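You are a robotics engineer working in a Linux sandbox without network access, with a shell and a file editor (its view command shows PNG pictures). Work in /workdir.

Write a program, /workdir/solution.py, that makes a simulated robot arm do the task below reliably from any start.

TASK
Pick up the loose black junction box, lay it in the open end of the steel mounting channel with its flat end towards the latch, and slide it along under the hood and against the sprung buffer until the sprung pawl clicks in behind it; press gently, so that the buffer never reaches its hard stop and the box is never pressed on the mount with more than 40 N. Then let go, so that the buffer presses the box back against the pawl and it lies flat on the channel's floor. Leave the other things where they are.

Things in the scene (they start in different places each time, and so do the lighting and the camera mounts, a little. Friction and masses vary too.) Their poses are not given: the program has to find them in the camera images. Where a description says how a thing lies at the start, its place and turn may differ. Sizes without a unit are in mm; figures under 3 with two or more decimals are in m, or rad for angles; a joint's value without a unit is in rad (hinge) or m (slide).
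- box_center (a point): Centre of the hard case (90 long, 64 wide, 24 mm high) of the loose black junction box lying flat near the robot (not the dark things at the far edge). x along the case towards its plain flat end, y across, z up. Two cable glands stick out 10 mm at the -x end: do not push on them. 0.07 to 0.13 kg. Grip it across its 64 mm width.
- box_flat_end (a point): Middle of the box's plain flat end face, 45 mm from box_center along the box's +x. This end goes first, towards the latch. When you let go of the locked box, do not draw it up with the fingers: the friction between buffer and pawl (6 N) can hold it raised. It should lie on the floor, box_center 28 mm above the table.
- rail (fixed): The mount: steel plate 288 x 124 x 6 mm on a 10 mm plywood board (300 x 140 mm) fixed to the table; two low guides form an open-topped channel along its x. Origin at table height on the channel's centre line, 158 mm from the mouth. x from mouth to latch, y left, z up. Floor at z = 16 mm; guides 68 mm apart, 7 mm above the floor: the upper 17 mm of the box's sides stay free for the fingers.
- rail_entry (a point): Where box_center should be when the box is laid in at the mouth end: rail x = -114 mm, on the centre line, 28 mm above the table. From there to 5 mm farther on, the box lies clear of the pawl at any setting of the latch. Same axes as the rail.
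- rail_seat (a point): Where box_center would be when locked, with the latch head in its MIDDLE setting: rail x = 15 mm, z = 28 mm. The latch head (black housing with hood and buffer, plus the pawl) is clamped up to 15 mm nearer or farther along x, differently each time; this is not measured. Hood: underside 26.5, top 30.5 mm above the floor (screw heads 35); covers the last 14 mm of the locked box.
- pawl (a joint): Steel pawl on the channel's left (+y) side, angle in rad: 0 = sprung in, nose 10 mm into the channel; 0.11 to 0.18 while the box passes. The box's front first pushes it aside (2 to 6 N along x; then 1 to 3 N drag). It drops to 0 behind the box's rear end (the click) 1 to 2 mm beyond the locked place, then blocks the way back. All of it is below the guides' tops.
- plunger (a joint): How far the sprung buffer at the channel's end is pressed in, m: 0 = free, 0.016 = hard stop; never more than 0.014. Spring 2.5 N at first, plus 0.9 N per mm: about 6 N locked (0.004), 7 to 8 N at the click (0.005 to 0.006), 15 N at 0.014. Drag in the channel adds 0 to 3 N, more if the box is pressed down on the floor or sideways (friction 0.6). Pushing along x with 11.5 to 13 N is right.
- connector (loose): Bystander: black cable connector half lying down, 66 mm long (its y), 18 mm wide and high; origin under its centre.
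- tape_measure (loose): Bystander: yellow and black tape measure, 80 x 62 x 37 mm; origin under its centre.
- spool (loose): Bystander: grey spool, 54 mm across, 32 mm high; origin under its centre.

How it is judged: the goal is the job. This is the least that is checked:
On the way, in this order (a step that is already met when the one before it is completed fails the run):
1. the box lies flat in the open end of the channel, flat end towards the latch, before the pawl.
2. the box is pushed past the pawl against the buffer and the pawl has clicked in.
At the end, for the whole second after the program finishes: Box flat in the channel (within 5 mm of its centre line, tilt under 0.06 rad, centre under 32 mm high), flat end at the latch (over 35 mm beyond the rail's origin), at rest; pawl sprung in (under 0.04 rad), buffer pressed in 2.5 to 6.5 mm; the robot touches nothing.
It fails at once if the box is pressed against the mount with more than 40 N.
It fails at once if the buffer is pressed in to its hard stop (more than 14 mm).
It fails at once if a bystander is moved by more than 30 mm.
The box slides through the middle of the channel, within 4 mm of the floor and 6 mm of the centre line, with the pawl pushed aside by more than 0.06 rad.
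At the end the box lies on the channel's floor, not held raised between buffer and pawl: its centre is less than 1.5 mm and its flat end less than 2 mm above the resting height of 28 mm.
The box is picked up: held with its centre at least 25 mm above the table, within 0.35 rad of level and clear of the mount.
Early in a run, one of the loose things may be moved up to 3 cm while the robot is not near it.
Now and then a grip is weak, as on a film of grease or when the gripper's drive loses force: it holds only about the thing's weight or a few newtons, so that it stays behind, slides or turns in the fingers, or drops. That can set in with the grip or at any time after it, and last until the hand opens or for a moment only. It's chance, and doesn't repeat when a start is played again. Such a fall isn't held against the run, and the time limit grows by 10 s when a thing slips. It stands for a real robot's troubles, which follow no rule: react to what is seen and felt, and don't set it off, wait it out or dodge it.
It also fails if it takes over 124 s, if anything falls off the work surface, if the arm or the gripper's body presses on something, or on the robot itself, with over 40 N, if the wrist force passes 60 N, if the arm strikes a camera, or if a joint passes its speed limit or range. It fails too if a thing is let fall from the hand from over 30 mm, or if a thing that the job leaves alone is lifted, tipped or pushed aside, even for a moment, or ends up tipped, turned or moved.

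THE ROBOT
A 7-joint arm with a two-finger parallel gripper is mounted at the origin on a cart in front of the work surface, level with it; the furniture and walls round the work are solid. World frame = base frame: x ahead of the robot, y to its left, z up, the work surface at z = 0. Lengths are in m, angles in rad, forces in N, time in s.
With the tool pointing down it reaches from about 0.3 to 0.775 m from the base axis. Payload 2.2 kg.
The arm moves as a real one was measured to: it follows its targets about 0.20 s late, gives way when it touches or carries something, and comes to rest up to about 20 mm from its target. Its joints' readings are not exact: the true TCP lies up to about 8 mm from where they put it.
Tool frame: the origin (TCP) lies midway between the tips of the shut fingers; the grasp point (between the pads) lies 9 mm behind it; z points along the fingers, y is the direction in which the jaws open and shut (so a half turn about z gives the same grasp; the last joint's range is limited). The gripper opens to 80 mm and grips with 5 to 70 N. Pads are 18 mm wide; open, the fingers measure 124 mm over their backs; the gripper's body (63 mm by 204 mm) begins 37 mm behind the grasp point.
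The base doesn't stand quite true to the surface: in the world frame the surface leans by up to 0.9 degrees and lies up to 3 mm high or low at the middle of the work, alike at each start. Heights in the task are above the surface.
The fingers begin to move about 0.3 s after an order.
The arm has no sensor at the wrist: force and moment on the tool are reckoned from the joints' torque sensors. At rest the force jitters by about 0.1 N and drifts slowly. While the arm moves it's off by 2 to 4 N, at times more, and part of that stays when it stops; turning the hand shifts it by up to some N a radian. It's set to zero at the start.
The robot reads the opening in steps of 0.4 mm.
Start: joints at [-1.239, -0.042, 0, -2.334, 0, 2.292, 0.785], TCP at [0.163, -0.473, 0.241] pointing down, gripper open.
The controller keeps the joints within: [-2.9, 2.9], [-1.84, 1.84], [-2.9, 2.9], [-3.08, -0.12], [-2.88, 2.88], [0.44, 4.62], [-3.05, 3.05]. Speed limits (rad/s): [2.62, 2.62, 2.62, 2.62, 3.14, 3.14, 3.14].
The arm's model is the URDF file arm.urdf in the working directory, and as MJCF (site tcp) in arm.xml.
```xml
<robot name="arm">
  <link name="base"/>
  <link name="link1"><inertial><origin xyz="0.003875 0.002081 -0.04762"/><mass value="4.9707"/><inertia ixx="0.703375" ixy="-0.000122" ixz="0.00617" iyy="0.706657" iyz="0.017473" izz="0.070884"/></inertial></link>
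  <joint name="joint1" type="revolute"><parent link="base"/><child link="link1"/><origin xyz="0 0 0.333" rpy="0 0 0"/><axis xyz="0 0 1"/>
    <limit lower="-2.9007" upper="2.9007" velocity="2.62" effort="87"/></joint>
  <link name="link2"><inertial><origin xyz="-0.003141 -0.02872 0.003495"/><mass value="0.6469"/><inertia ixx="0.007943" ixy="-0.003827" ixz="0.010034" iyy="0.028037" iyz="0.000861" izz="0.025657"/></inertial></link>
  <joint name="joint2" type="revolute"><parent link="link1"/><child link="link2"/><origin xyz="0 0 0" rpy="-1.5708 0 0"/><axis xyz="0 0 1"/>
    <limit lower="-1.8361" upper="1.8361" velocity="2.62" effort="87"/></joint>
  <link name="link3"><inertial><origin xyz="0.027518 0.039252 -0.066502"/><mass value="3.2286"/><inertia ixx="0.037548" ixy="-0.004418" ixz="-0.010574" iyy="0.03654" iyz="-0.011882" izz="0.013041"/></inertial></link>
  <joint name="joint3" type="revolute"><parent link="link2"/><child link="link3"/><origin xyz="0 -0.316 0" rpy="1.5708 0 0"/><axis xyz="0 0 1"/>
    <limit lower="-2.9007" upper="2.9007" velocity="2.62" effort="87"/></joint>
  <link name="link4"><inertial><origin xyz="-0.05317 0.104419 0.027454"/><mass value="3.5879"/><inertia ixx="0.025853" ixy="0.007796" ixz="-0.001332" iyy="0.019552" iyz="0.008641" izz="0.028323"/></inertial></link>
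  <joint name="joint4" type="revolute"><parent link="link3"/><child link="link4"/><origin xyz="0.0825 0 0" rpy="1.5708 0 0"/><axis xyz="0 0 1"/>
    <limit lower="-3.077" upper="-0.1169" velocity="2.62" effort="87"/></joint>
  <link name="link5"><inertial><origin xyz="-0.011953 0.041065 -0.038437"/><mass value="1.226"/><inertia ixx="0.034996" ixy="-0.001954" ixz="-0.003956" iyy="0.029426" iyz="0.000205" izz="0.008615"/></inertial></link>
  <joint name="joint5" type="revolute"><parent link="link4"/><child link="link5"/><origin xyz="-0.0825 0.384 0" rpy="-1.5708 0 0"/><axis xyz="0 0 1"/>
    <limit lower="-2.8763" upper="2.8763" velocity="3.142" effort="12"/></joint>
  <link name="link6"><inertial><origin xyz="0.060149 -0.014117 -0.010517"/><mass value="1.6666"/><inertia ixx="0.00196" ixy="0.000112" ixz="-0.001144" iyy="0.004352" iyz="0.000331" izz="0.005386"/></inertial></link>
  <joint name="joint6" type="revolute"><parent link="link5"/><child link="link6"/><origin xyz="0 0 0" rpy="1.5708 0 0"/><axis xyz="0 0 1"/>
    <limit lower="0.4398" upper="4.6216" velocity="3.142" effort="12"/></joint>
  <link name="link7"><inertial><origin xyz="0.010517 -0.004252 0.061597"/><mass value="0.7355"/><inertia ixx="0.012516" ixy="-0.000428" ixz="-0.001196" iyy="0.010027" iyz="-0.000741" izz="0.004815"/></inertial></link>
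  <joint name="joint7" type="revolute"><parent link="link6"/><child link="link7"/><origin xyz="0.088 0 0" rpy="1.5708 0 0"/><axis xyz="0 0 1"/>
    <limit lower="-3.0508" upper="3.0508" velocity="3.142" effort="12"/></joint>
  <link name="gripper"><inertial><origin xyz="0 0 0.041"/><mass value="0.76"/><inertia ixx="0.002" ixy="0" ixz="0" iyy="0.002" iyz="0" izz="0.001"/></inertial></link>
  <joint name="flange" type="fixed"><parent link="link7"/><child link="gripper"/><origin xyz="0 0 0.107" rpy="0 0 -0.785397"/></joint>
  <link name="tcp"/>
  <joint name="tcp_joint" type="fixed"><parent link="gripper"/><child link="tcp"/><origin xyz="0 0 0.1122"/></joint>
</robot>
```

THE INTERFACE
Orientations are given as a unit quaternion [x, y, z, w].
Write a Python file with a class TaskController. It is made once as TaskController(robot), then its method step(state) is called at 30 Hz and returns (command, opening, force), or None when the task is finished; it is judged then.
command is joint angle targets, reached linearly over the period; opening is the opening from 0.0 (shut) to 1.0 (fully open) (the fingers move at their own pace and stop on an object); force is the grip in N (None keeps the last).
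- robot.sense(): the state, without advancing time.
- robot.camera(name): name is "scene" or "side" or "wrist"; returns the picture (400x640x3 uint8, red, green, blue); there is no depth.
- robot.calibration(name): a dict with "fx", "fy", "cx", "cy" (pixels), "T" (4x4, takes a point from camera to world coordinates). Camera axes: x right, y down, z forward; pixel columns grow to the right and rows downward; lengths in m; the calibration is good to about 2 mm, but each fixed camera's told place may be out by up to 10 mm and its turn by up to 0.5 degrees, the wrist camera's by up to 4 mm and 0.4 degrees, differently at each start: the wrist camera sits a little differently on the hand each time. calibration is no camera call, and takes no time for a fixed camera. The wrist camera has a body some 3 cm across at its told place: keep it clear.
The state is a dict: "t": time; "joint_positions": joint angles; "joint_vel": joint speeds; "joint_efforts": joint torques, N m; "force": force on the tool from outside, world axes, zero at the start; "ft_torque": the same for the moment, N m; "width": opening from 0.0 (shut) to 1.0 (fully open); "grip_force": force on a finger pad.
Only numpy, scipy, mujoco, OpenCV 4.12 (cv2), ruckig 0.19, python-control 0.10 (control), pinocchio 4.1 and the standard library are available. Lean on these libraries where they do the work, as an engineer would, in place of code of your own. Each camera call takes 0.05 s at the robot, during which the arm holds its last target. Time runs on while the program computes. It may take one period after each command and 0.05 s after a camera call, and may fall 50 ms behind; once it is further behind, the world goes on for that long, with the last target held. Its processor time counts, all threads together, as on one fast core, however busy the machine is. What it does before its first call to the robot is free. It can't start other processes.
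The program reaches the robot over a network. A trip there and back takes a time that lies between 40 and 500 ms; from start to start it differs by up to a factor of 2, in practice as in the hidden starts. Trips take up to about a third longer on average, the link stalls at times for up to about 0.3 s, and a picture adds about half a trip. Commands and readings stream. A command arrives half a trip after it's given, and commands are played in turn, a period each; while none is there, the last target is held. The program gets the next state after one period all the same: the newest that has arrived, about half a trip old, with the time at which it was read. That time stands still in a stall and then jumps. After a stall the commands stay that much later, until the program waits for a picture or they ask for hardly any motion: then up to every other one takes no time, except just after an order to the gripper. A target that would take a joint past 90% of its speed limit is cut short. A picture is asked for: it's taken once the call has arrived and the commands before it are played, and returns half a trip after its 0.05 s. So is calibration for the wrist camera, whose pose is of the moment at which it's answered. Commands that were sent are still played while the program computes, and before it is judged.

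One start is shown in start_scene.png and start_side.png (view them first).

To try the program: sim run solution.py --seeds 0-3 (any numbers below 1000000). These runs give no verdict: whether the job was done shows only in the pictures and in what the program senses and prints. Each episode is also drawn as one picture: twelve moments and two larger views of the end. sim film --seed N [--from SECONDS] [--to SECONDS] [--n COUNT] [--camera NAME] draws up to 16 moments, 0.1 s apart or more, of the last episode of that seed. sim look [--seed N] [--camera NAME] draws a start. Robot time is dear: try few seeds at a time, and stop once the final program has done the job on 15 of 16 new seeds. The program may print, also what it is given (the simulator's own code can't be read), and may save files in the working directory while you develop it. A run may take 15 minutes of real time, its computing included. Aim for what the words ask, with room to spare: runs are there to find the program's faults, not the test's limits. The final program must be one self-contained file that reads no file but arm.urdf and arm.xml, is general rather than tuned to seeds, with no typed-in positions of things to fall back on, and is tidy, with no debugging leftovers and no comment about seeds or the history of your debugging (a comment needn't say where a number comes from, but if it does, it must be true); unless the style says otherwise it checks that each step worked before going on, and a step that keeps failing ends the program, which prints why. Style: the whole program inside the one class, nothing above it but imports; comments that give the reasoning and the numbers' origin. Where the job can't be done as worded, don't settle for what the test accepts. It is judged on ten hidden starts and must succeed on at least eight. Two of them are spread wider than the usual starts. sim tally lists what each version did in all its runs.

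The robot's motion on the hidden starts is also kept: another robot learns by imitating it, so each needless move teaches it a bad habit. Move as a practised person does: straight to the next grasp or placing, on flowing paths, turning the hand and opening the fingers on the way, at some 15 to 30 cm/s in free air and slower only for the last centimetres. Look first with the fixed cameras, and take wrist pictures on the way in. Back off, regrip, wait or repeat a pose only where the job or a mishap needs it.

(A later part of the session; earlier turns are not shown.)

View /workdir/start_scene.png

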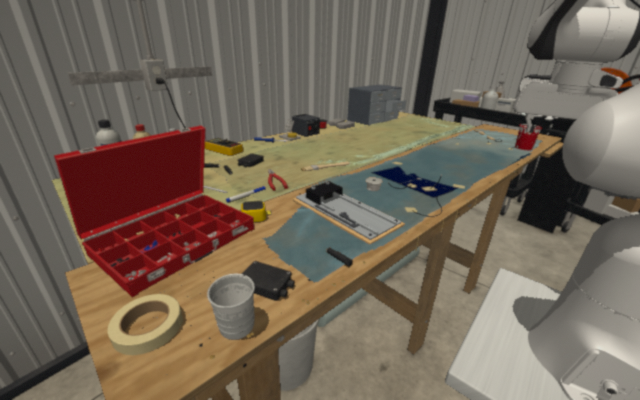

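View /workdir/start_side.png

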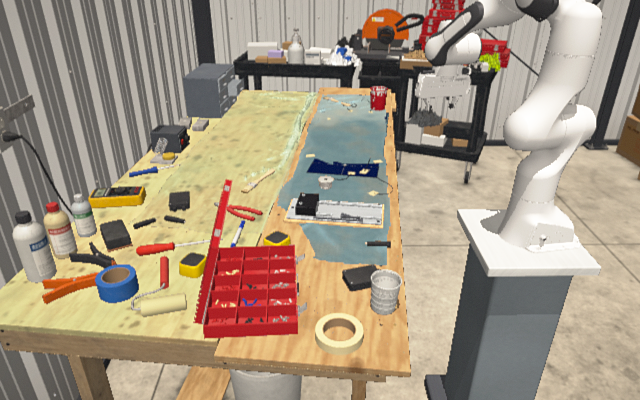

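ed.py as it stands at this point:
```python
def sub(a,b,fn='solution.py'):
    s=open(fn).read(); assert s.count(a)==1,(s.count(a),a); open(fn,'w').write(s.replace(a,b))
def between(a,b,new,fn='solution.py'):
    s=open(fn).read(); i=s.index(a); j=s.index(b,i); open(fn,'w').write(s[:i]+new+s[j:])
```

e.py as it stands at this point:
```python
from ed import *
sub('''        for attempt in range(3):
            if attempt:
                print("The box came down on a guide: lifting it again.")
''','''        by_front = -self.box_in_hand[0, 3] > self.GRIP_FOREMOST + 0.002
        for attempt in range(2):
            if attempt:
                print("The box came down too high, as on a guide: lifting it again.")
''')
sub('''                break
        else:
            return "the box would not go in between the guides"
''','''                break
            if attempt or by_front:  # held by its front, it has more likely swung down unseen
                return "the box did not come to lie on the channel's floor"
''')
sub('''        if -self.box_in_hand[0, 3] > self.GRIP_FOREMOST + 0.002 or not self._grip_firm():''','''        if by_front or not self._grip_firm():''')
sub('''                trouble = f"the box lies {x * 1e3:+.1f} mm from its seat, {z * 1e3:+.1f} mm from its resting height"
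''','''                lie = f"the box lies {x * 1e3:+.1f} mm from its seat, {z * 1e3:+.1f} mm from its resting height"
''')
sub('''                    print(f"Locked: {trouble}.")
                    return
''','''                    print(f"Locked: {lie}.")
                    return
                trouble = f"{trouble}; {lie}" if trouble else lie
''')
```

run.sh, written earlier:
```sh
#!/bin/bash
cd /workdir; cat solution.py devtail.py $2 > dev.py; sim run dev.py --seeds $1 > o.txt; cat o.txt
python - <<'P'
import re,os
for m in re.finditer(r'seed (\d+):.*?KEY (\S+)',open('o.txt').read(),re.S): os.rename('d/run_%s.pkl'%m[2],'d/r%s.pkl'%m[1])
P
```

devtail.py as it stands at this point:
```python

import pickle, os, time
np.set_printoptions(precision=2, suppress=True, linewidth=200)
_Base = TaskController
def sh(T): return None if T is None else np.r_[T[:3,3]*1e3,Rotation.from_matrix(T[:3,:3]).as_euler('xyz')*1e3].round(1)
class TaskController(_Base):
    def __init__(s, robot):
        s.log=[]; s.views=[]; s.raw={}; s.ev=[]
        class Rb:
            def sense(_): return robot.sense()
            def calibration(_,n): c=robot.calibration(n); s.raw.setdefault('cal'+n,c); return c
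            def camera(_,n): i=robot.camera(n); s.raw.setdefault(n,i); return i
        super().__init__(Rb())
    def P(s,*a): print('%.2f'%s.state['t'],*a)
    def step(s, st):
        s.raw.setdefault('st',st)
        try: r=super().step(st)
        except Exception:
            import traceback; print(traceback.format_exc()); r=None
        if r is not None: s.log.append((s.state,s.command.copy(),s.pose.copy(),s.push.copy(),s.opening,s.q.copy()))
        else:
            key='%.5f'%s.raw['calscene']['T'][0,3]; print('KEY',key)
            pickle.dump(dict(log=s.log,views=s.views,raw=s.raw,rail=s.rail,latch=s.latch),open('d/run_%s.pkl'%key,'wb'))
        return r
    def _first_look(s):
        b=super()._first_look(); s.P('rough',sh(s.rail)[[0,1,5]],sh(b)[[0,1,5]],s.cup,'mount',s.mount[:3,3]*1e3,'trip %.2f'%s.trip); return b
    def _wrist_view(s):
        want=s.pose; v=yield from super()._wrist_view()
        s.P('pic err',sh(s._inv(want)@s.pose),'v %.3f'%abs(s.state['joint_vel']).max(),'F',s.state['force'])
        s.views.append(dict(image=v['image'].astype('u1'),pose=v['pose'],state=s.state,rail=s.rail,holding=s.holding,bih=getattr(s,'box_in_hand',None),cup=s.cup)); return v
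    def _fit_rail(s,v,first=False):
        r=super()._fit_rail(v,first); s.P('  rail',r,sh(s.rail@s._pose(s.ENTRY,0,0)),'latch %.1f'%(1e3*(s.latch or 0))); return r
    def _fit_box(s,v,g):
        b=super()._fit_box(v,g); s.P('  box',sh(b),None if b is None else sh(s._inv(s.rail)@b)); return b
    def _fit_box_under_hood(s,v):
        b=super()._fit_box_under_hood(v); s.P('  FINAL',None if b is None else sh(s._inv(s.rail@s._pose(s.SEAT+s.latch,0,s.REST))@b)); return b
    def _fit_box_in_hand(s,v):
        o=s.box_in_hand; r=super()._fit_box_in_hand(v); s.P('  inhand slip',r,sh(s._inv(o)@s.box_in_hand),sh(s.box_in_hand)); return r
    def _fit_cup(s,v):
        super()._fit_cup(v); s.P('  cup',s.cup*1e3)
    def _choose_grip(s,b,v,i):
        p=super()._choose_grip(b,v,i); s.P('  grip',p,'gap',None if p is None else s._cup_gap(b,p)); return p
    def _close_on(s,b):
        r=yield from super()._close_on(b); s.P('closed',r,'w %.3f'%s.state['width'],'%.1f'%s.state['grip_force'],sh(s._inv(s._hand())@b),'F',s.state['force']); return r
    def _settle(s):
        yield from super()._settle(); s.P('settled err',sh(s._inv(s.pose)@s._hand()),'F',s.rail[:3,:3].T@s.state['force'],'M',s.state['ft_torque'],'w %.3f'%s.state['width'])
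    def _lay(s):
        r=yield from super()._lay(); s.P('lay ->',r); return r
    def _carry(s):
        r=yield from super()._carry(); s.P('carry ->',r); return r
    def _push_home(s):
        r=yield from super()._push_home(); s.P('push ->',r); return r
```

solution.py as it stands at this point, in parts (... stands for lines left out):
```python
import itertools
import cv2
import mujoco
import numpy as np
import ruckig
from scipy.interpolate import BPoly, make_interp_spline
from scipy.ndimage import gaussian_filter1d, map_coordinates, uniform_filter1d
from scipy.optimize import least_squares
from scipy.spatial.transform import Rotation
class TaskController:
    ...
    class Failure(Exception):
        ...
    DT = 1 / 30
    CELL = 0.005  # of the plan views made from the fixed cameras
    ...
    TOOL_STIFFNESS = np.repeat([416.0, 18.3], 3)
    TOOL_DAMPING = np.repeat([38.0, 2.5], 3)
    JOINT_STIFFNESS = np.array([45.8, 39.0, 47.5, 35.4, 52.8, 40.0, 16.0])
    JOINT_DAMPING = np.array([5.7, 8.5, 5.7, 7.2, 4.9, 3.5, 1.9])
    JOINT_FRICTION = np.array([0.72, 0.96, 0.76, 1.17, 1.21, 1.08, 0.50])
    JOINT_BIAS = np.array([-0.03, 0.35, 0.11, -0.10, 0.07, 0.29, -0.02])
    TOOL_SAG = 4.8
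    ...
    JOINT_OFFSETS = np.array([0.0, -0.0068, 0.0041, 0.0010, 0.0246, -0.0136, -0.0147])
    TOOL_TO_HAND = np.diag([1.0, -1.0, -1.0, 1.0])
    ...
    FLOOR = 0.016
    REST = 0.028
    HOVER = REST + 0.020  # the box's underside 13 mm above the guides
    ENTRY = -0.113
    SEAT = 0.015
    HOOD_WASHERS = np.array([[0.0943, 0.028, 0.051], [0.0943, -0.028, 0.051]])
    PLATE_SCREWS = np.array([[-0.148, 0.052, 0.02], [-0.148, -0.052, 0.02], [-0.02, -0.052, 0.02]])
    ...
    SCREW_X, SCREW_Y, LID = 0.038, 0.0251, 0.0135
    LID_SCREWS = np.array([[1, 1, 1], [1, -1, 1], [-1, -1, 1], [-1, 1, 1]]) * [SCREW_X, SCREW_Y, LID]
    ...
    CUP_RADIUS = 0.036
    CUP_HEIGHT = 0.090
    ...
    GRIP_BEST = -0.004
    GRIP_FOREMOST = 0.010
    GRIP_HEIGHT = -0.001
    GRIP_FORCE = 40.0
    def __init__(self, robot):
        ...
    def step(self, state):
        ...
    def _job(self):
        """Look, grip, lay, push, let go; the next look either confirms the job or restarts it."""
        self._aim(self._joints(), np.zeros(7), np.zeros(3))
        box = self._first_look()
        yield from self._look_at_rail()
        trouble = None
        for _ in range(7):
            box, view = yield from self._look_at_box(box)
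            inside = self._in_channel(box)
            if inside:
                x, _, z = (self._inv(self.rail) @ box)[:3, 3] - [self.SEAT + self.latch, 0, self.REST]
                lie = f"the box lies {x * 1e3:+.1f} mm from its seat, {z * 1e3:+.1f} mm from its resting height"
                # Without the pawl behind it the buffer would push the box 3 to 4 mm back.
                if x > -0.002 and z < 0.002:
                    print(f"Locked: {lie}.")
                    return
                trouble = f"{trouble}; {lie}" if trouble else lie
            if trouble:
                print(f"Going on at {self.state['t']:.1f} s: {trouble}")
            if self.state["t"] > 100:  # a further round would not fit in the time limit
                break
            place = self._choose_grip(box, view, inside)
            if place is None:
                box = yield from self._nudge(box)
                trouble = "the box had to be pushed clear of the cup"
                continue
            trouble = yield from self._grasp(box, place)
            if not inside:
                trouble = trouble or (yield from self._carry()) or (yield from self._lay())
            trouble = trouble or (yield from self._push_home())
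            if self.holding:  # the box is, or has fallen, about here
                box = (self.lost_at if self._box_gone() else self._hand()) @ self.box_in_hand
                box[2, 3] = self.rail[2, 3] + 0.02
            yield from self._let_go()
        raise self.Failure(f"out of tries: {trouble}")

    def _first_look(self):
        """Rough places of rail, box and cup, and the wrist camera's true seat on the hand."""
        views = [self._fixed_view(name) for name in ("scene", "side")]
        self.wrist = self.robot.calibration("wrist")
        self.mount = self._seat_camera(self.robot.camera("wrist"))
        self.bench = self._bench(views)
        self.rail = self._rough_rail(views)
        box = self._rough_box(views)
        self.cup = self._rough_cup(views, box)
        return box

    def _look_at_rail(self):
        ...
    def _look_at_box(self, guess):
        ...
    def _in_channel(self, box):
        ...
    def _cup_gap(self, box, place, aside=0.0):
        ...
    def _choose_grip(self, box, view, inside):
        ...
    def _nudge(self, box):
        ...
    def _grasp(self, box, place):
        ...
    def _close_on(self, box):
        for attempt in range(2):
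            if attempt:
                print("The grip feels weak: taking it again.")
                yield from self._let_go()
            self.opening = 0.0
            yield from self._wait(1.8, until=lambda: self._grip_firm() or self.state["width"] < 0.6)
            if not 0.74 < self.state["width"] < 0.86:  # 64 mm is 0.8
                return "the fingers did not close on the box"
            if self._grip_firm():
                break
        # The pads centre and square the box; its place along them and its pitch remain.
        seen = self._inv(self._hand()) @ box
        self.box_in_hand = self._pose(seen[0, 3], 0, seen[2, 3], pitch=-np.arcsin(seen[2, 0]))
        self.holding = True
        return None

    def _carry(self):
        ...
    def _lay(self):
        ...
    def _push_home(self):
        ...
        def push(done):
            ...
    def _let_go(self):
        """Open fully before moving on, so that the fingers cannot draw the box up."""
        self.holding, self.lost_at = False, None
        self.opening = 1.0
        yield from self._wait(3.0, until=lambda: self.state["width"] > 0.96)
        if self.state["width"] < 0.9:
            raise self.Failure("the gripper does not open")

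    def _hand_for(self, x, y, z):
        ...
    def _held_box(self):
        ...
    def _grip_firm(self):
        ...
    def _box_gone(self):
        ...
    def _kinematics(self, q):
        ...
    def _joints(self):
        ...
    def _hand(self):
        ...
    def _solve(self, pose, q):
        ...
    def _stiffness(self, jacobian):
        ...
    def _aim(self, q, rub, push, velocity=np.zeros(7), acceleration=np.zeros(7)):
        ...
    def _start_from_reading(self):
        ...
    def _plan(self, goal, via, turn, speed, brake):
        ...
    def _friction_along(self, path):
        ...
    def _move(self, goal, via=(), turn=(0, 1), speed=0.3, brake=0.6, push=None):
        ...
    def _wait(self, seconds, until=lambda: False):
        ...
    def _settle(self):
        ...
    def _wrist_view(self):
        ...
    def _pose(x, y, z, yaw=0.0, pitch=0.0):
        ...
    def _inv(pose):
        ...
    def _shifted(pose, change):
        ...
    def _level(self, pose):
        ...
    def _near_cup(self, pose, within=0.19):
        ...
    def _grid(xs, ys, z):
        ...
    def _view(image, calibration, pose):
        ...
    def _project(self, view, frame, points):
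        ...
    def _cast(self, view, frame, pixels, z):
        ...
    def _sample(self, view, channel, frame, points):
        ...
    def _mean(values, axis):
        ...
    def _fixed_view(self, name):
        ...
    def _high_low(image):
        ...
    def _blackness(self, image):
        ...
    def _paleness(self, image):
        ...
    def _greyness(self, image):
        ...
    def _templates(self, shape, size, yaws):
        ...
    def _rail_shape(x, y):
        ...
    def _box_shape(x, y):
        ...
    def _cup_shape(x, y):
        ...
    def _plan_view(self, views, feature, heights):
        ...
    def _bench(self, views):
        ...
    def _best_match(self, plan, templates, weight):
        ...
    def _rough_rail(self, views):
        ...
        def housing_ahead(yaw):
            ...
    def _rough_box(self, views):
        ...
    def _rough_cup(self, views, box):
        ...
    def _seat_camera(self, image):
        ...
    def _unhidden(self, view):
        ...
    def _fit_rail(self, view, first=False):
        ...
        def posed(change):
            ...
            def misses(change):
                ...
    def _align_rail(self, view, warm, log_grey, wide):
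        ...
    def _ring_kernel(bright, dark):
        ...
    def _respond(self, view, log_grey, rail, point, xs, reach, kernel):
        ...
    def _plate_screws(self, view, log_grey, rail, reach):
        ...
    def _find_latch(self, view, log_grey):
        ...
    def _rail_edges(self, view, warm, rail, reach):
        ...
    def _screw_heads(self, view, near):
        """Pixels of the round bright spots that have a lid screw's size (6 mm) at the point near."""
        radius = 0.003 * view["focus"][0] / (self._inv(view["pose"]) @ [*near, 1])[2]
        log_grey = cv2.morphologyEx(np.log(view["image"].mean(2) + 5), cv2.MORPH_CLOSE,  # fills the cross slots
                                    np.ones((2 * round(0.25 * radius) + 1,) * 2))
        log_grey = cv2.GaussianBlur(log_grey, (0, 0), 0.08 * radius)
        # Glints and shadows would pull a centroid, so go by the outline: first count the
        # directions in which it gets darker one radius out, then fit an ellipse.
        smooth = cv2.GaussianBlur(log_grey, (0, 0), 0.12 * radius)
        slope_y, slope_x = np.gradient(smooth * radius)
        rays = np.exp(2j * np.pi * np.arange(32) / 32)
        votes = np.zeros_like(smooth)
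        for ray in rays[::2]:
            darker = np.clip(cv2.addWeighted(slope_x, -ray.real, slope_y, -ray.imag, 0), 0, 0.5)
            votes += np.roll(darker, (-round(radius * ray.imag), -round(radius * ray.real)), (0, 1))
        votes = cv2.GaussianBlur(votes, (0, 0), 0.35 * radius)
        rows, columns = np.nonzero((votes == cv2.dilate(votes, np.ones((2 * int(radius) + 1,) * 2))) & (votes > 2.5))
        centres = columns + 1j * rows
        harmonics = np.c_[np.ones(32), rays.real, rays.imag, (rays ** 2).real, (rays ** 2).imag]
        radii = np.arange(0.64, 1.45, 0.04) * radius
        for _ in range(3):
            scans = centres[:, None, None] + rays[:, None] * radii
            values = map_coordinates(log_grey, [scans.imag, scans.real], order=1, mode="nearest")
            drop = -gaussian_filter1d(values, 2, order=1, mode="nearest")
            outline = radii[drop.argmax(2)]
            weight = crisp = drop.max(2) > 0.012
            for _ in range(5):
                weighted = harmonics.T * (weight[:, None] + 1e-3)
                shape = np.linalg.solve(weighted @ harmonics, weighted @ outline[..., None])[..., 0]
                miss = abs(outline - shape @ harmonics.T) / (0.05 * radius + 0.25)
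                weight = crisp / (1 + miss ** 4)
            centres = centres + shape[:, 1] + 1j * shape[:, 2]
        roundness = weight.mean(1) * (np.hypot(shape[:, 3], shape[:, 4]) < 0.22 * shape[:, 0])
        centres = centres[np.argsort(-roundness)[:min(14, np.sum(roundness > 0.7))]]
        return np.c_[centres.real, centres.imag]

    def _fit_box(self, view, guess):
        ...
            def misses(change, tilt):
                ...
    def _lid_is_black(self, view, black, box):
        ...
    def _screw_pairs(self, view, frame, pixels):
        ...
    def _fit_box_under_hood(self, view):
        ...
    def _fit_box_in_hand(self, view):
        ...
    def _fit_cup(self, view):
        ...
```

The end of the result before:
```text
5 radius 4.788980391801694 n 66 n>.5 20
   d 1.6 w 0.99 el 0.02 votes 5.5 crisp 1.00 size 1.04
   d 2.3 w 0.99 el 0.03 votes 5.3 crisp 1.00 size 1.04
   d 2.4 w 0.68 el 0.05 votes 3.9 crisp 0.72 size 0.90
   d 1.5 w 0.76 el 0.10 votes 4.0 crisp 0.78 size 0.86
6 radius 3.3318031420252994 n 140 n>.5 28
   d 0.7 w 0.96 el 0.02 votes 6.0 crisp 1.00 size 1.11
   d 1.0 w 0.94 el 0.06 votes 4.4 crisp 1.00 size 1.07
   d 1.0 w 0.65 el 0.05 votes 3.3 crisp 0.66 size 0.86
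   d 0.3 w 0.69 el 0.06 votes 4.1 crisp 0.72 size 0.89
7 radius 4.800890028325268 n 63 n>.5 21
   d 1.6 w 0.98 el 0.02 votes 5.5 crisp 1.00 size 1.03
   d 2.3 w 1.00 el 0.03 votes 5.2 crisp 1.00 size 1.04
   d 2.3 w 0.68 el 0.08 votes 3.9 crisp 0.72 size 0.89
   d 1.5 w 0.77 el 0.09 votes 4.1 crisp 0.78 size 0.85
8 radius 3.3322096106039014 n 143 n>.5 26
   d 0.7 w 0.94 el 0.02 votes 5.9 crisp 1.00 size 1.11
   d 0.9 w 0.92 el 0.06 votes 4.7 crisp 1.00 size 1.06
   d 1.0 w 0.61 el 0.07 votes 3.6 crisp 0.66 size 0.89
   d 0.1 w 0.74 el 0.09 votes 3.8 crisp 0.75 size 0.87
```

```bash
cd /workdir && python - <<'E'
import pickle
for f in ('sv','sv5','sv7','looks','cal1','ba'):
    d=pickle.load(open(f'd/{f}.pkl','rb')); print(f,type(d),len(d), list(d.keys())[:6] if isinstance(d,dict) else type(d[0]), (d[0].keys() if isinstance(d,list) and isinstance(d[0],dict) else ''))
E
cat > t11.py <<'E'
import numpy as np, pickle, cv2, glob, re, sys
np.set_printoptions(precision=2,suppress=True,linewidth=220)
base=open('solution.py').read().replace("        centres = centres[np.argsort(-roundness)","        self.dbg=(centres,roundness,radius)\n        centres = centres[np.argsort(-roundness)")
def mk(*subs):
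    s=base
    for a,b in subs: assert a in s,a; s=s.replace(a,b)
    ns={}; exec(s,ns); return ns['TaskController'](None)
K='2 * round(0.25 * radius) + 1'
V=[mk(),mk((K,'2 * int(0.2 * radius) + 1')),mk((K,'2 * int(0.16 * radius) + 1')),mk((K,'1')),mk(('roundness > 0.7','roundness > 0.55'),('min(14','min(20'))]
for f in sorted(glob.glob('d/r*.pkl')):
    d=pickle.load(open(f,'rb'))
    for i,v in enumerate(d['views']):
        if i==0: continue
        row=[];ref=None;res=[]
        for c in V:
            c.rail=d['rail']; c.latch=d['latch']; c.wrist=d['raw']['calwrist']; c.state=v['state']; c.pose=c._hand()
            view=c._view(v['image'],c.wrist,v['pose'])
            at=c._inv(c.rail)@c.pose; on=abs(at[1,3])<.02
            g=c.rail@c._pose(at[0,3],at[1,3],.02 if on else .012,np.arctan2(at[1,0],at[0,0]))
            if v['holding']:
                c.box_in_hand=v['bih']; sl=c._fit_box_in_hand(view); b=None if sl else c.pose@c.box_in_hand; idx=[0,1];kind='hand'
            else:
                b=c._fit_box(view,g); idx=[0,1,2,3];kind='free'
                if b is None and on: b=c._fit_box_under_hood(view); idx=[2,3];kind='hood'
            res.append((b,c.dbg))
            if b is not None and ref is None: ref=(b,idx,kind)
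        if ref is None: print(f,i,'none'); continue
        e=c._project(view,ref[0],c.LID_SCREWS[ref[1]])@[1,1j]
        print(f[2:-4],i,ref[2],'r %.1f'%res[0][1][2],' | '.join('%s %.2f %.1f'%('ok' if b is not None else '--',min(ro[abs(ce-q).argmin()] for q in e),0 if b is None else 1e3*np.linalg.norm(b[:3,3]-ref[0][:3,3])) for b,(ce,ro,r) in res))
E
python t11.py
```

```text
sv <class 'tuple'> 2 <class 'list'> 
sv5 <class 'tuple'> 2 <class 'list'> 
sv7 <class 'tuple'> 2 <class 'list'> 
looks <class 'tuple'> 2 <class 'list'> 
cal1 <class 'dict'> 5 ['log', 'views', 'raw', 'rail', 'latch'] 
ba <class 'list'> 2 <class 'tuple'> 
r0 1 free r 5.6 ok 0.98 0.0 | ok 0.98 0.0 | ok 0.97 0.2 | ok 0.97 0.2 | ok 0.98 0.0
r0 2 free r 5.3 ok 0.96 0.0 | ok 0.96 0.0 | ok 0.99 0.1 | ok 0.99 0.1 | ok 0.96 0.0
r0 3 hand r 13.5 ok 1.00 0.0 | ok 1.00 0.0 | ok 1.00 0.0 | ok 1.00 0.0 | ok 1.00 0.0
r0 4 hood r 5.6 ok 0.99 0.0 | ok 0.99 0.0 | ok 0.99 0.1 | ok 0.99 0.1 | ok 0.99 0.0
r1 1 free r 4.9 ok 0.99 0.0 | ok 0.99 0.1 | ok 0.99 0.1 | ok 0.99 0.1 | ok 0.99 0.0
r1 2 free r 5.1 ok 0.93 0.0 | ok 0.93 0.0 | ok 0.96 0.2 | ok 0.96 0.2 | ok 0.93 0.0
r1 3 hand r 11.9 ok 0.98 0.0 | ok 0.99 0.0 | -- 0.60 0.0 | -- 0.63 0.0 | ok 0.98 0.0
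r1 4 hood r 5.6 ok 0.99 0.0 | ok 0.99 0.0 | ok 0.99 0.1 | ok 0.99 0.1 | ok 0.99 0.0
r20 1 free r 4.9 ok 0.98 0.0 | ok 0.99 0.3 | ok 0.99 0.3 | ok 0.99 0.3 | ok 0.98 0.0
r20 2 hand r 13.8 ok 0.94 0.0 | ok 0.97 0.0 | ok 0.97 0.0 | ok 0.99 0.0 | ok 0.94 0.0
r20 3 hood r 5.6 ok 1.00 0.0 | ok 1.00 0.0 | ok 0.99 0.1 | ok 0.99 0.1 | ok 1.00 0.0
r202 1 free r 4.9 ok 0.94 0.0 | ok 0.98 0.3 | ok 0.98 0.3 | ok 0.98 0.3 | ok 0.94 0.0
r202 2 hand r 11.8 ok 1.00 0.0 | ok 1.00 0.0 | ok 0.99 0.0 | ok 0.99 0.0 | ok 1.00 0.0
r202 3 hood r 5.5 ok 0.99 0.0 | ok 0.99 0.0 | ok 0.99 0.1 | ok 0.99 0.1 | ok 0.99 0.0
r203 1 free r 4.8 ok 0.99 0.0 | ok 0.98 0.2 | ok 0.98 0.2 | ok 0.98 0.2 | ok 0.99 0.0
r203 2 hand r 11.4 ok 1.00 0.0 | ok 1.00 0.0 | ok 1.00 0.0 | ok 0.99 0.0 | ok 1.00 0.0
d/r203.pkl 3 none
d/r203.pkl 4 none
r203 5 free r 5.5 -- 0.73 0.0 | -- 0.73 0.0 | ok 0.99 0.0 | ok 0.99 0.0 | ok 0.69 0.0
r203 6 free r 3.7 -- 0.62 0.0 | ok 0.87 0.0 | ok 0.87 0.0 | ok 0.87 0.0 | ok 0.65 2.1
r203 7 free r 5.1 ok 0.72 0.0 | ok 0.72 0.0 | ok 0.99 0.4 | ok 0.99 0.4 | ok 0.72 0.0
r203 8 free r 3.7 -- 0.62 0.0 | ok 0.92 0.0 | ok 0.92 0.0 | ok 0.92 0.0 | ok 0.62 1.9
r21 1 free r 5.6 ok 1.00 0.0 | ok 1.00 0.0 | ok 1.00 0.1 | ok 1.00 0.1 | ok 1.00 0.0
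r21 2 hand r 13.7 ok 0.99 0.0 | ok 1.00 0.0 | ok 1.00 0.0 | ok 1.00 0.0 | ok 0.99 0.0
r21 3 hand r 13.7 ok 1.00 0.0 | ok 1.00 0.0 | ok 1.00 0.0 | ok 0.99 0.0 | ok 1.00 0.0
r21 4 hand r 13.7 ok 1.00 0.0 | ok 1.00 0.0 | ok 1.00 0.0 | ok 1.00 0.0 | ok 1.00 0.0
r21 5 hood r 5.6 ok 1.00 0.0 | ok 1.00 0.0 | ok 0.99 0.0 | ok 0.99 0.0 | ok 1.00 0.0
r22 1 free r 5.5 ok 1.00 0.0 | ok 1.00 0.0 | ok 0.99 0.1 | ok 0.99 0.1 | ok 1.00 0.0
r22 2 hand r 13.2 ok 1.00 0.0 | ok 1.00 0.0 | ok 1.00 0.0 | ok 1.00 0.0 | ok 1.00 0.0
r22 3 hood r 5.5 ok 0.99 0.0 | ok 0.99 0.0 | ok 1.00 0.1 | ok 1.00 0.1 | ok 0.99 0.0
r23 1 free r 5.7 ok 0.99 0.0 | ok 0.99 0.0 | ok 0.99 0.1 | ok 0.99 0.1 | ok 0.99 0.0
r23 2 hand r 14.0 ok 1.00 0.0 | ok 1.00 0.0 | ok 1.00 0.0 | ok 1.00 0.0 | ok 1.00 0.0
r23 3 hood r 5.6 ok 1.00 0.0 | ok 1.00 0.0 | ok 1.00 0.0 | ok 1.00 0.0 | ok 1.00 0.0
r24 1 free r 5.6 ok 0.99 0.0 | ok 0.99 0.0 | ok 0.99 0.2 | ok 0.99 0.2 | ok 0.99 0.0
r24 2 hand r 13.4 ok 1.00 0.0 | ok 1.00 0.0 | ok 1.00 0.0 | ok 1.00 0.0 | ok 1.00 0.0
r24 3 hood r 5.5 ok 1.00 0.0 | ok 1.00 0.0 | ok 0.99 0.0 | ok 0.99 0.0 | ok 1.00 0.0
r25 1 free r 4.9 ok 0.98 0.0 | ok 0.99 0.1 | ok 0.99 0.1 | ok 0.99 0.1 | ok 0.98 0.0
r25 2 free r 3.4 ok 0.97 0.0 | ok 0.96 0.7 | ok 0.96 0.7 | ok 0.96 0.7 | ok 0.97 0.0
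r25 3 free r 4.8 ok 0.99 0.0 | ok 0.99 0.3 | ok 0.99 0.3 | ok 0.99 0.3 | ok 0.99 0.0
r25 4 hand r 13.4 ok 1.00 0.0 | ok 1.00 0.0 | ok 1.00 0.0 | ok 0.99 0.0 | ok 1.00 0.0
r25 5 hood r 5.5 ok 1.00 0.0 | ok 1.00 0.0 | ok 1.00 0.0 | ok 1.00 0.0 | ok 1.00 0.0
r5 1 free r 4.9 ok 0.96 0.0 | ok 0.99 0.4 | ok 0.99 0.4 | ok 0.99 0.4 | ok 0.96 0.0
r5 2 free r 4.7 ok 0.98 0.0 | ok 0.99 0.4 | ok 0.99 0.4 | ok 0.99 0.4 | ok 0.98 0.0
r5 3 hand r 13.4 ok 0.96 0.0 | ok 0.97 0.0 | ok 0.97 0.0 | ok 1.00 0.1 | ok 0.96 0.0
r5 4 free r 5.1 ok 0.98 0.0 | ok 0.98 0.0 | ok 0.99 0.3 | ok 0.99 0.3 | ok 0.98 0.0
r5 5 hand r 13.4 ok 0.97 0.0 | ok 0.99 0.0 | ok 0.99 0.0 | ok 1.00 0.0 | ok 0.97 0.0
r5 6 hood r 5.5 ok 0.99 0.0 | ok 0.99 0.0 | ok 0.99 0.1 | ok 0.99 0.1 | ok 0.99 0.0
r5 7 hood r 5.5 ok 0.99 0.0 | ok 0.99 0.0 | ok 0.99 0.1 | ok 0.99 0.1 | ok 0.99 0.0
r7 1 free r 5.0 ok 0.92 0.0 | ok 0.97 0.4 | ok 0.97 0.4 | ok 0.97 0.4 | ok 0.92 0.0
r7 2 free r 4.8 ok 0.98 0.0 | ok 0.97 0.4 | ok 0.97 0.4 | ok 0.97 0.4 | ok 0.98 0.0
r7 3 hand r 13.6 ok 0.99 0.0 | ok 1.00 0.0 | ok 1.00 0.0 | ok 1.00 0.0 | ok 0.99 0.0
r7 4 free r 5.1 ok 0.72 0.0 | ok 0.72 0.0 | ok 0.98 0.1 | ok 0.98 0.1 | ok 0.72 0.0
r7 5 hand r 13.9 ok 1.00 0.0 | ok 1.00 0.0 | ok 1.00 0.0 | ok 1.00 0.1 | ok 1.00 0.0
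r7 6 hood r 5.6 ok 0.99 0.0 | ok 0.99 0.0 | ok 0.99 0.1 | ok 0.99 0.1 | ok 0.99 0.0
r8 1 free r 5.6 ok 0.93 0.0 | ok 0.93 0.0 | ok 0.96 0.1 | ok 0.96 0.1 | ok 0.93 0.0
d/r8.pkl 2 none
r8 3 free r 5.1 ok 0.94 0.0 | ok 0.94 0.0 | ok 0.99 0.4 | ok 0.99 0.4 | ok 0.94 0.0
r8 4 hood r 5.6 ok 0.99 0.0 | ok 0.99 0.0 | ok 0.99 0.1 | ok 0.99 0.1 | ok 0.99 0.0
r9 1 free r 4.9 ok 0.99 0.0 | ok 0.99 0.1 | ok 0.99 0.1 | ok 0.99 0.1 | ok 0.99 0.0
r9 2 hand r 13.6 ok 1.00 0.0 | ok 1.00 0.0 | ok 1.00 0.0 | ok 1.00 0.1 | ok 1.00 0.0
r9 3 hood r 5.6 ok 1.00 0.0 | ok 1.00 0.0 | ok 1.00 0.0 | ok 1.00 0.0 | ok 1.00 0.0
```

```bash
cd /workdir && cat > e.py <<'E'
from ed import *
between('''        log_grey = cv2.morphologyEx(np.log(view["image"].mean(2) + 5)''','''        log_grey = cv2.GaussianBlur(log_grey, (0, 0), 0.08''','''        log_grey = np.log(view["image"].mean(2) + 5)
        if radius > 8:  # fill the cross slots; from afar this would wipe out the lid's thin rim
            log_grey = cv2.morphologyEx(log_grey, cv2.MORPH_CLOSE, np.ones((2 * round(0.25 * radius) + 1,) * 2))
''')
sub("[:min(14, np.sum(roundness > 0.7))]","[:min(16, np.sum(roundness > 0.6))]")
sub('''        box = self._first_look()
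''','''        self._first_look()
''')
sub('''            box, view = yield from self._look_at_box(box)
''','''            box, view = yield from self._look_at_box(self.box)
            self.box = box
''')
sub('''                box = yield from self._nudge(box)
''','''                self.box = yield from self._nudge(box)
''')
between('''            if self.holding:  # the box is, or has fallen''','''            yield from self._let_go()
        raise''','')
sub('''        box = self._rough_box(views)
        self.cup = self._rough_cup(views, box)
        return box
''','''        self.box = self._rough_box(views)  # from here on: where it was last seen or left
        self.cup = self._rough_cup(views, self.box)
''')
sub('''        self.holding, self.lost_at = False, None
''','''        if self.holding:  # the box is, or has fallen, about here
            self.box = (self.lost_at if self._box_gone() else self._hand()) @ self.box_in_hand
            self.box[2, 3] = self.rail[2, 3] + 0.02
        self.holding, self.lost_at = False, None
''')
sub("b=super()._first_look(); s.P","super()._first_look(); b=s.box; s.P",'devtail.py')
E
python e.py; sed -n 98,135p solution.py
sed -i 's/^V=.*/V=[mk()]/' t11.py; python t11.py | awk '{print}' | sort -k7 | head -12; python t11.py | grep -c ok;  python t11.py | grep -v ok
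./run.sh 203 inj2.py | grep -v 'printed\|KEY\|drawn'
```

```text
            return None
        return self.command, self.opening, self.GRIP_FORCE

    # ------------------------------------------------------------------ the job

    def _job(self):
        """Look, grip, lay, push, let go; the next look either confirms the job or restarts it."""
        self._aim(self._joints(), np.zeros(7), np.zeros(3))
        self._first_look()
        yield from self._look_at_rail()
        trouble = None
        for _ in range(7):
            box, view = yield from self._look_at_box(self.box)
            self.box = box
            inside = self._in_channel(box)
            if inside:
                x, _, z = (self._inv(self.rail) @ box)[:3, 3] - [self.SEAT + self.latch, 0, self.REST]
                lie = f"the box lies {x * 1e3:+.1f} mm from its seat, {z * 1e3:+.1f} mm from its resting height"
                # Without the pawl behind it the buffer would push the box 3 to 4 mm back.
                if x > -0.002 and z < 0.002:
                    print(f"Locked: {lie}.")
                    return
                trouble = f"{trouble}; {lie}" if trouble else lie
            if trouble:
                print(f"Going on at {self.state['t']:.1f} s: {trouble}")
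            if self.state["t"] > 100:  # a further round would not fit in the time limit
                break
            place = self._choose_grip(box, view, inside)
            if place is None:
                self.box = yield from self._nudge(box)
                trouble = "the box had to be pushed clear of the cup"
                continue
            trouble = yield from self._grasp(box, place)
            if not inside:
                trouble = trouble or (yield from self._carry()) or (yield from self._lay())
            trouble = trouble or (yield from self._push_home())
            yield from self._let_go()
        raise self.Failure(f"out of tries: {trouble}")
d/r203.pkl 3 none
d/r203.pkl 4 none
d/r8.pkl 2 none
r203 6 free r 3.5 ok 0.87 0.0
r203 8 free r 3.5 ok 0.92 0.0
r20 2 hand r 13.8 ok 0.94 0.0
r1 2 free r 5.1 ok 0.96 0.0
r25 2 free r 3.4 ok 0.96 0.0
r5 3 hand r 13.4 ok 0.96 0.0
r8 1 free r 5.6 ok 0.96 0.0
r0 1 free r 5.6 ok 0.97 0.0
r5 5 hand r 13.4 ok 0.97 0.0
58
d/r203.pkl 3 none
d/r203.pkl 4 none
d/r8.pkl 2 none
seed 203: ran (30.46 s, 0.27 s of it while the program computed)
  peaks (forces smoothed over 0.04 s; joint_speed as a share of its limit): {'wrist_N': 10.4, 'joint_speed': 0.25}
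    0.00 rough [ 585.  -150.  -261.8] [545.  240.  654.5] [0.45 0.32] mount [76.96 12.62 97.17] trip 0.28
    5.24 pic err [0.1 1.  0.4 0.1 1.7 2.1] v 0.001 F [ 0.33 -1.47 -1.34]
    5.24   rail True [ 482.6 -123.3    3.2    1.5   -0.8 -206.3] latch -5.5
    8.26 pic err [-1.  -0.9 -0.2  0.9 -0.1 -2.5] v 0.002 F [ 1.74 -0.71 -0.73]
    8.26   box [566.1 249.2  18.9   2.2  -1.6 672.8] [-107.6  381.7   15.1    1.9    0.1  879.2]
    8.26   cup [455.9  314.88]
    8.26   grip 0.028000000000000053 gap 0.009480869325214844
    10.96 closed None w 0.790 40.1 [-27.   -0.6   0.4   0.   -0.3  -1.6] F [ 1.83 -0.53 -2.01]
    13.37 carry -> None
    14.06 pic err [-0.7  0.1 -0.  -0.3  0.1  1.8] v 0.002 F [-0.77 -0.27 -1.86]
    14.06   inhand slip False [-1.1 -0.5 -0.1  0.   0.   9.2] [-28.1  -0.5   0.3  -0.   -0.3   9.2]
    14.06   rail True [ 482.  -123.2    3.8    1.5   -1.4 -207.2] latch -5.5
    16.00 settled err [-0.8 -0.   0.8  0.5  0.7 -1.9] F [ 0.18 -1.43  1.32] M [ 0.2   0.18 -0.03] w 0.790
    18.98 pic err [ 1.9 -1.1  0.2 -0.2 -0.9 -2. ] v 0.003 F [-0.11 -0.71 -1.57]
    18.98   rail True [ 482.3 -123.1    3.4    1.6   -1.6 -206.9] latch -5.5
    18.98   box [ 481.8 -122.8   31.9    1.6    0.2 -216.4] [-113.5    0.3   28.5    0.     1.8   -9.5]
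    Going on at 19.0 s: forced; the box lies -122.9 mm from its seat, +0.5 mm from its resting height
    18.98   grip -0.004 gap 0.29468645873407
    21.75 closed None w 0.790 40.0 [ 4.5 -0.3  1.4 -0.4 -0.5 -0.2] F [ 0.05 -1.9   0.18]
    25.00 settled err [-1.6 -2.1  0.5 -1.2  9.   3.3] F [-9.82 -2.18 -1.52] M [ 0.27  2.05 -0.09] w 0.790
    25.93 push -> None
    28.87 pic err [ 0.6 -0.7  0.3 -0.3 -1.7 -2.1] v 0.002 F [ 1.49 -0.97 -0.88]
    28.87   rail True [ 482.3 -123.1    3.4    1.7   -1.7 -206.8] latch -5.5
    28.87   box None None
    28.87   FINAL [-0.2 -1.8  0.6  0.   0.  -3.2]
    Locked: the box lies -0.2 mm from its seat, +0.6 mm from its resting height.
1 run
```

```bash
cd /workdir && sim run solution.py --seeds 204-209
```

```text
seed 204: ran (22.57 s, 0.22 s of it while the program computed)
  peaks (forces smoothed over 0.04 s; joint_speed as a share of its limit): {'wrist_N': 10.68, 'joint_speed': 0.39}
  printed:
    Locked: the box lies -0.2 mm from its seat, +0.3 mm from its resting height.
seed 205: ran (30.82 s, 0.26 s of it while the program computed)
  peaks (forces smoothed over 0.04 s; joint_speed as a share of its limit): {'wrist_N': 10.62, 'joint_speed': 0.48}
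  printed:
    Going on at 15.0 s: the box had to be pushed clear of the cup
    Locked: the box lies +0.0 mm from its seat, +0.6 mm from its resting height.
seed 206: ran (27.94 s, 0.24 s of it while the program computed)
  peaks (forces smoothed over 0.04 s; joint_speed as a share of its limit): {'wrist_N': 10.55, 'joint_speed': 0.23}
  printed:
    Locked: the box lies +0.2 mm from its seat, +0.1 mm from its resting height.
seed 207: ran (23.57 s, 0.22 s of it while the program computed)
  peaks (forces smoothed over 0.04 s; joint_speed as a share of its limit): {'wrist_N': 10.28, 'joint_speed': 0.24}
  printed:
    Locked: the box lies +0.3 mm from its seat, +0.4 mm from its resting height.
seed 208: ran (25.4 s, 0.2 s of it while the program computed)
  peaks (forces smoothed over 0.04 s; joint_speed as a share of its limit): {'wrist_N': 10.69, 'joint_speed': 0.37}
  printed:
    Locked: the box lies +0.4 mm from its seat, +0.5 mm from its resting height.
seed 209: ran (9.8 s, 0.16 s of it while the program computed)
  peaks (forces smoothed over 0.04 s; joint_speed as a share of its limit): {'wrist_N': 2.1, 'joint_speed': 0.24}
  printed:
    Stopped at 7.6 s: no room for the hand between box and cup
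seed 204 drawn, picture: /workdir/pics/film_52_204.png
seed 205 drawn, picture: /workdir/pics/film_52_205.png
seed 206 drawn, picture: /workdir/pics/film_52_206.png
seed 207 drawn, picture: /workdir/pics/film_52_207.png
seed 208 drawn, picture: /workdir/pics/film_52_208.png
seed 209 drawn, picture: /workdir/pics/film_52_209.png
6 run
```

View /workdir/pics/film_52_209.png

View /workdir/pics/film_52_205.png

```bash
cd /workdir && ./run.sh 209 | grep -v 'printed\|KEY\|drawn'; cat t8.py | head -60; cat t7.py | head -50
```

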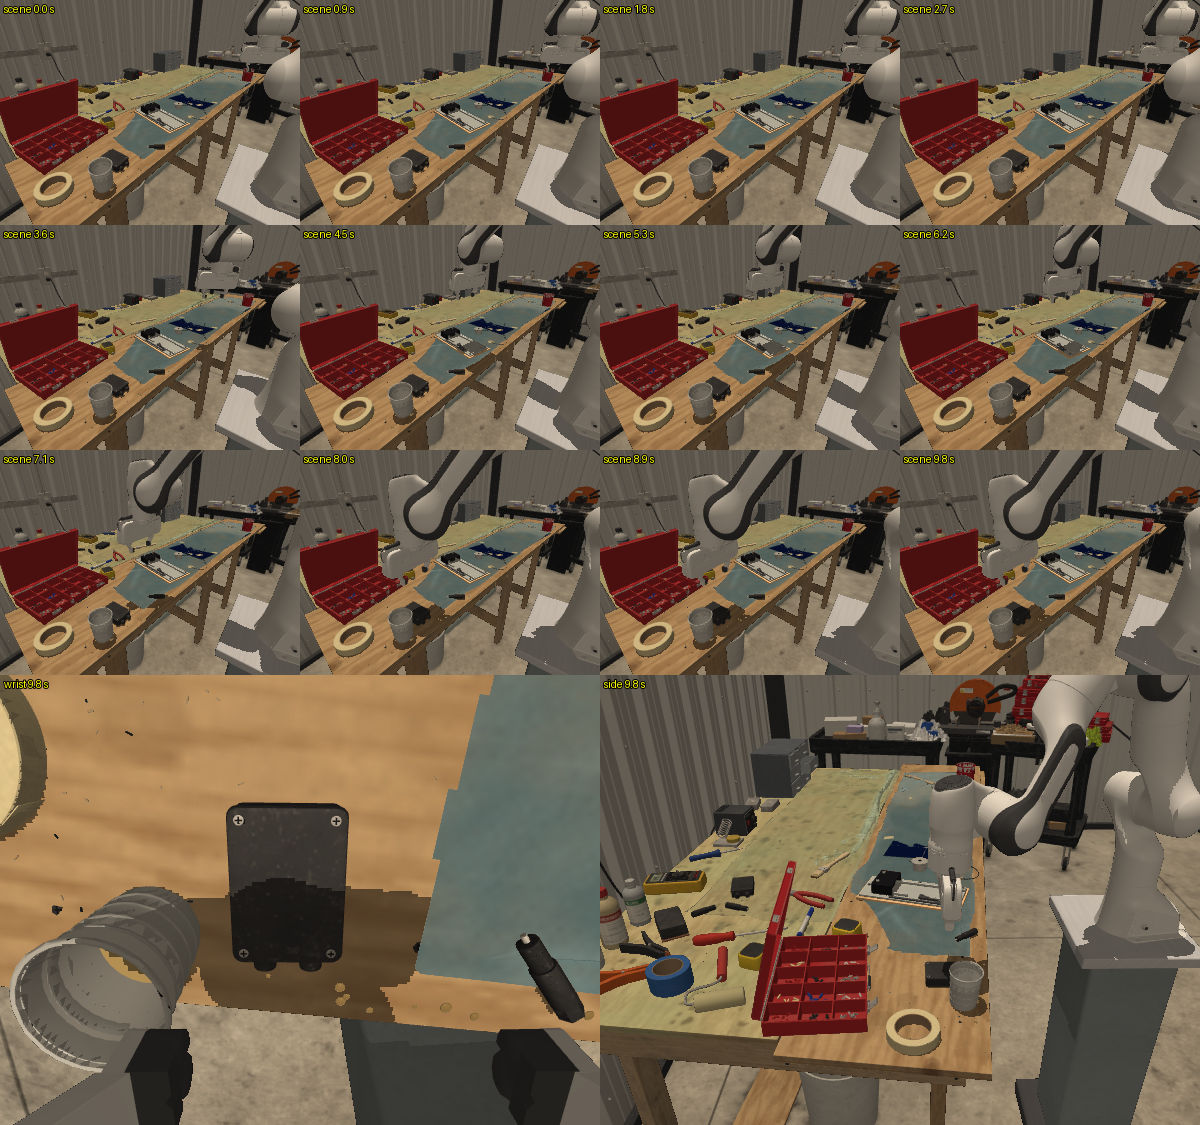

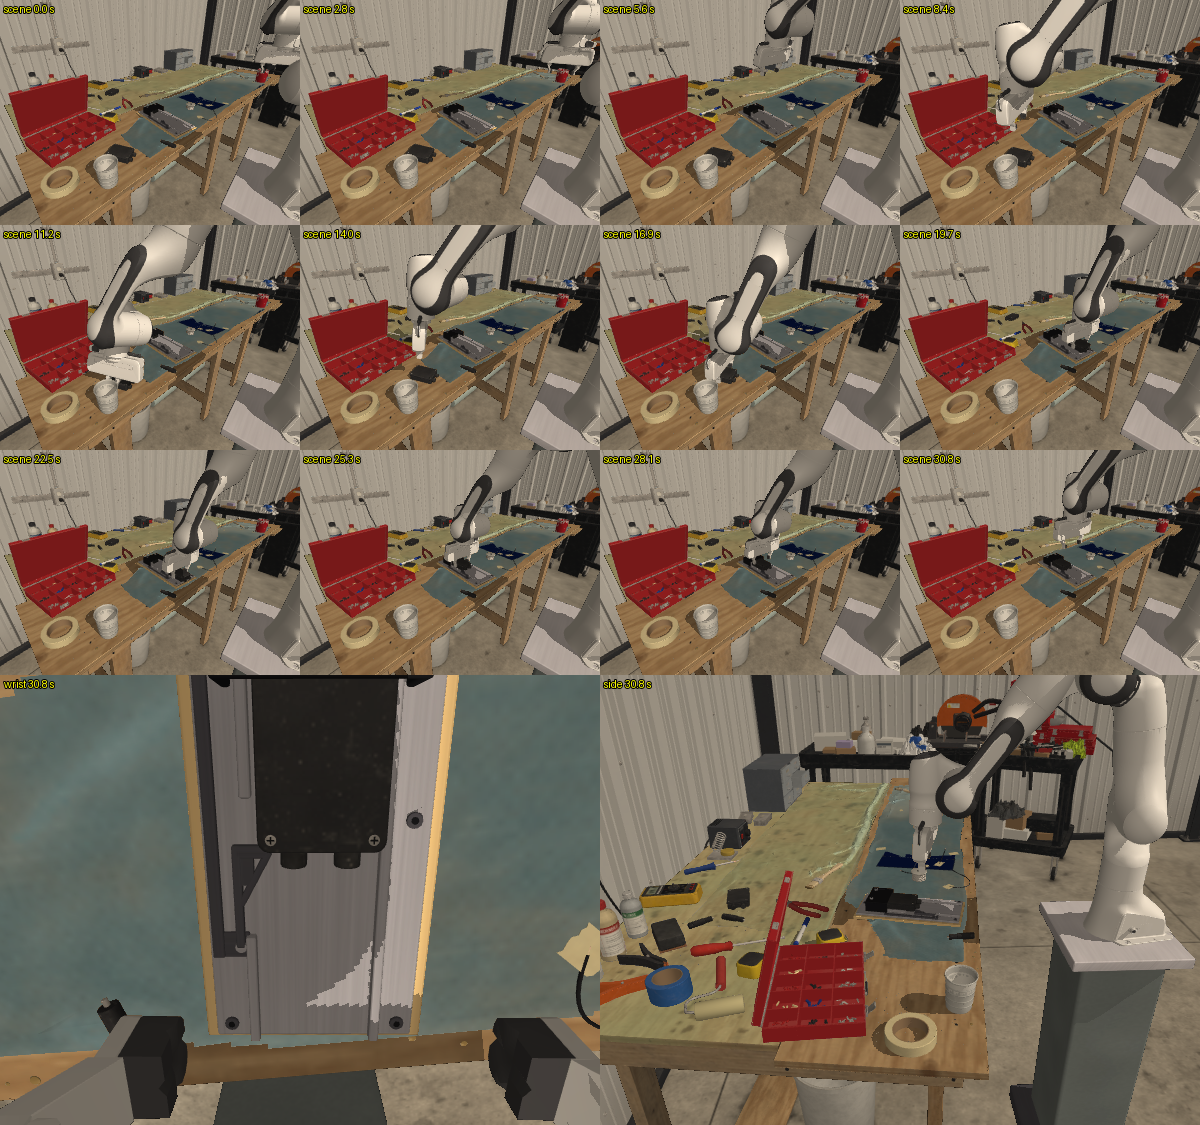

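```text
seed 209: ran (9.8 s, 0.15 s of it while the program computed)
  peaks (forces smoothed over 0.04 s; joint_speed as a share of its limit): {'wrist_N': 2.15, 'joint_speed': 0.24}
    0.00 rough [ 545.  -170.  -261.8] [495. 215.   0.] [0.46 0.31] mount [75.64 11.36 92.05] trip 0.32
    5.16 pic err [0.4 1.  0.3 0.2 1.9 2.1] v 0.003 F [-0.45 -0.7   0.4 ]
    5.16   rail True [ 452.5 -132.6    3.8    1.2   -0.8 -293. ] latch -10.9
    8.34 pic err [-0.1 -1.3 -0.4  0.4  0.8 -2.6] v 0.004 F [-0.92 -2.43  0.26]
    8.34   box [484.7 232.1  18.9   3.4   1.4 -13. ] [-187.5  358.5   14.7    2.4    2.6  280. ]
    8.34   cup [448.89 313.91]
    8.34   grip None gap None
    Stopped at 7.6 s: no room for the hand between box and cup
1 run
from ba import *
import glob
np.set_printoptions(precision=2)
bad={k:[] for k in (.8,.9,1,1.1,1.2)}; n=0
for fn in sorted(glob.glob('d/r[0-9]*.pkl')):
    D,c,b=load(fn); c.latch=D['latch']; o=[]
    for i,V in enumerate(D['views'][1:],1):
      n+=1
      for K in bad:
        c.K=K; c.rail=V['rail']; v=wv(c,(V['image'],0,V['state']))
        if V['holding']: c.box_in_hand=V['bih']; ok=not c._fit_box_in_hand(v); r=c.dbg2[0][2]*1e3
        else:
            g=c.pose@c._pose(.02,0,0); g[2,3]=.017; x=c._fit_box(v,g); r=None
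            if x is None: x=c._fit_box_under_hood(v); r=None if x is None else sh(c._inv(c.rail@c._pose(.015+c.latch,0,.028))@x)[2]
            ok=x is not None
        if not ok: bad[K].append((fn[3:-4],i))
        if K==1 and r is not None: o.append(round(float(r),1))
    print(fn,o)
print(n,bad)
from ba import *
np.set_printoptions(precision=2)
D,c,b=load('d/r25.pkl'); V=D['views'][1]; c.rail=V['rail']; v=wv(c,(V['image'],0,V['state']))
print(c._screw_heads(v,b[:3,3]),c.dbg4); print(c._fit_box(v,b),c.dbg)
L=pickle.load(open('d/r21.pkl','rb'))['log']
for l in L:
    s=l[0]
    if 10.1<s['t']<10.9: print(round(s['t'],3),s['force'],sh(c._kinematics(s['joint_positions']+c.JOINT_OFFSETS)[0])[:3],s['ft_torque'])
ce,shp,w,c0,votes,r=c.dbg5; i=np.argmin(abs(c0-(300+29j))); print(r,c0[i],ce[i],shp[i],w[i],votes[20:38:2,292:310:2]); print(V['image'][20:40,290:311].mean(2).astype(int))
```

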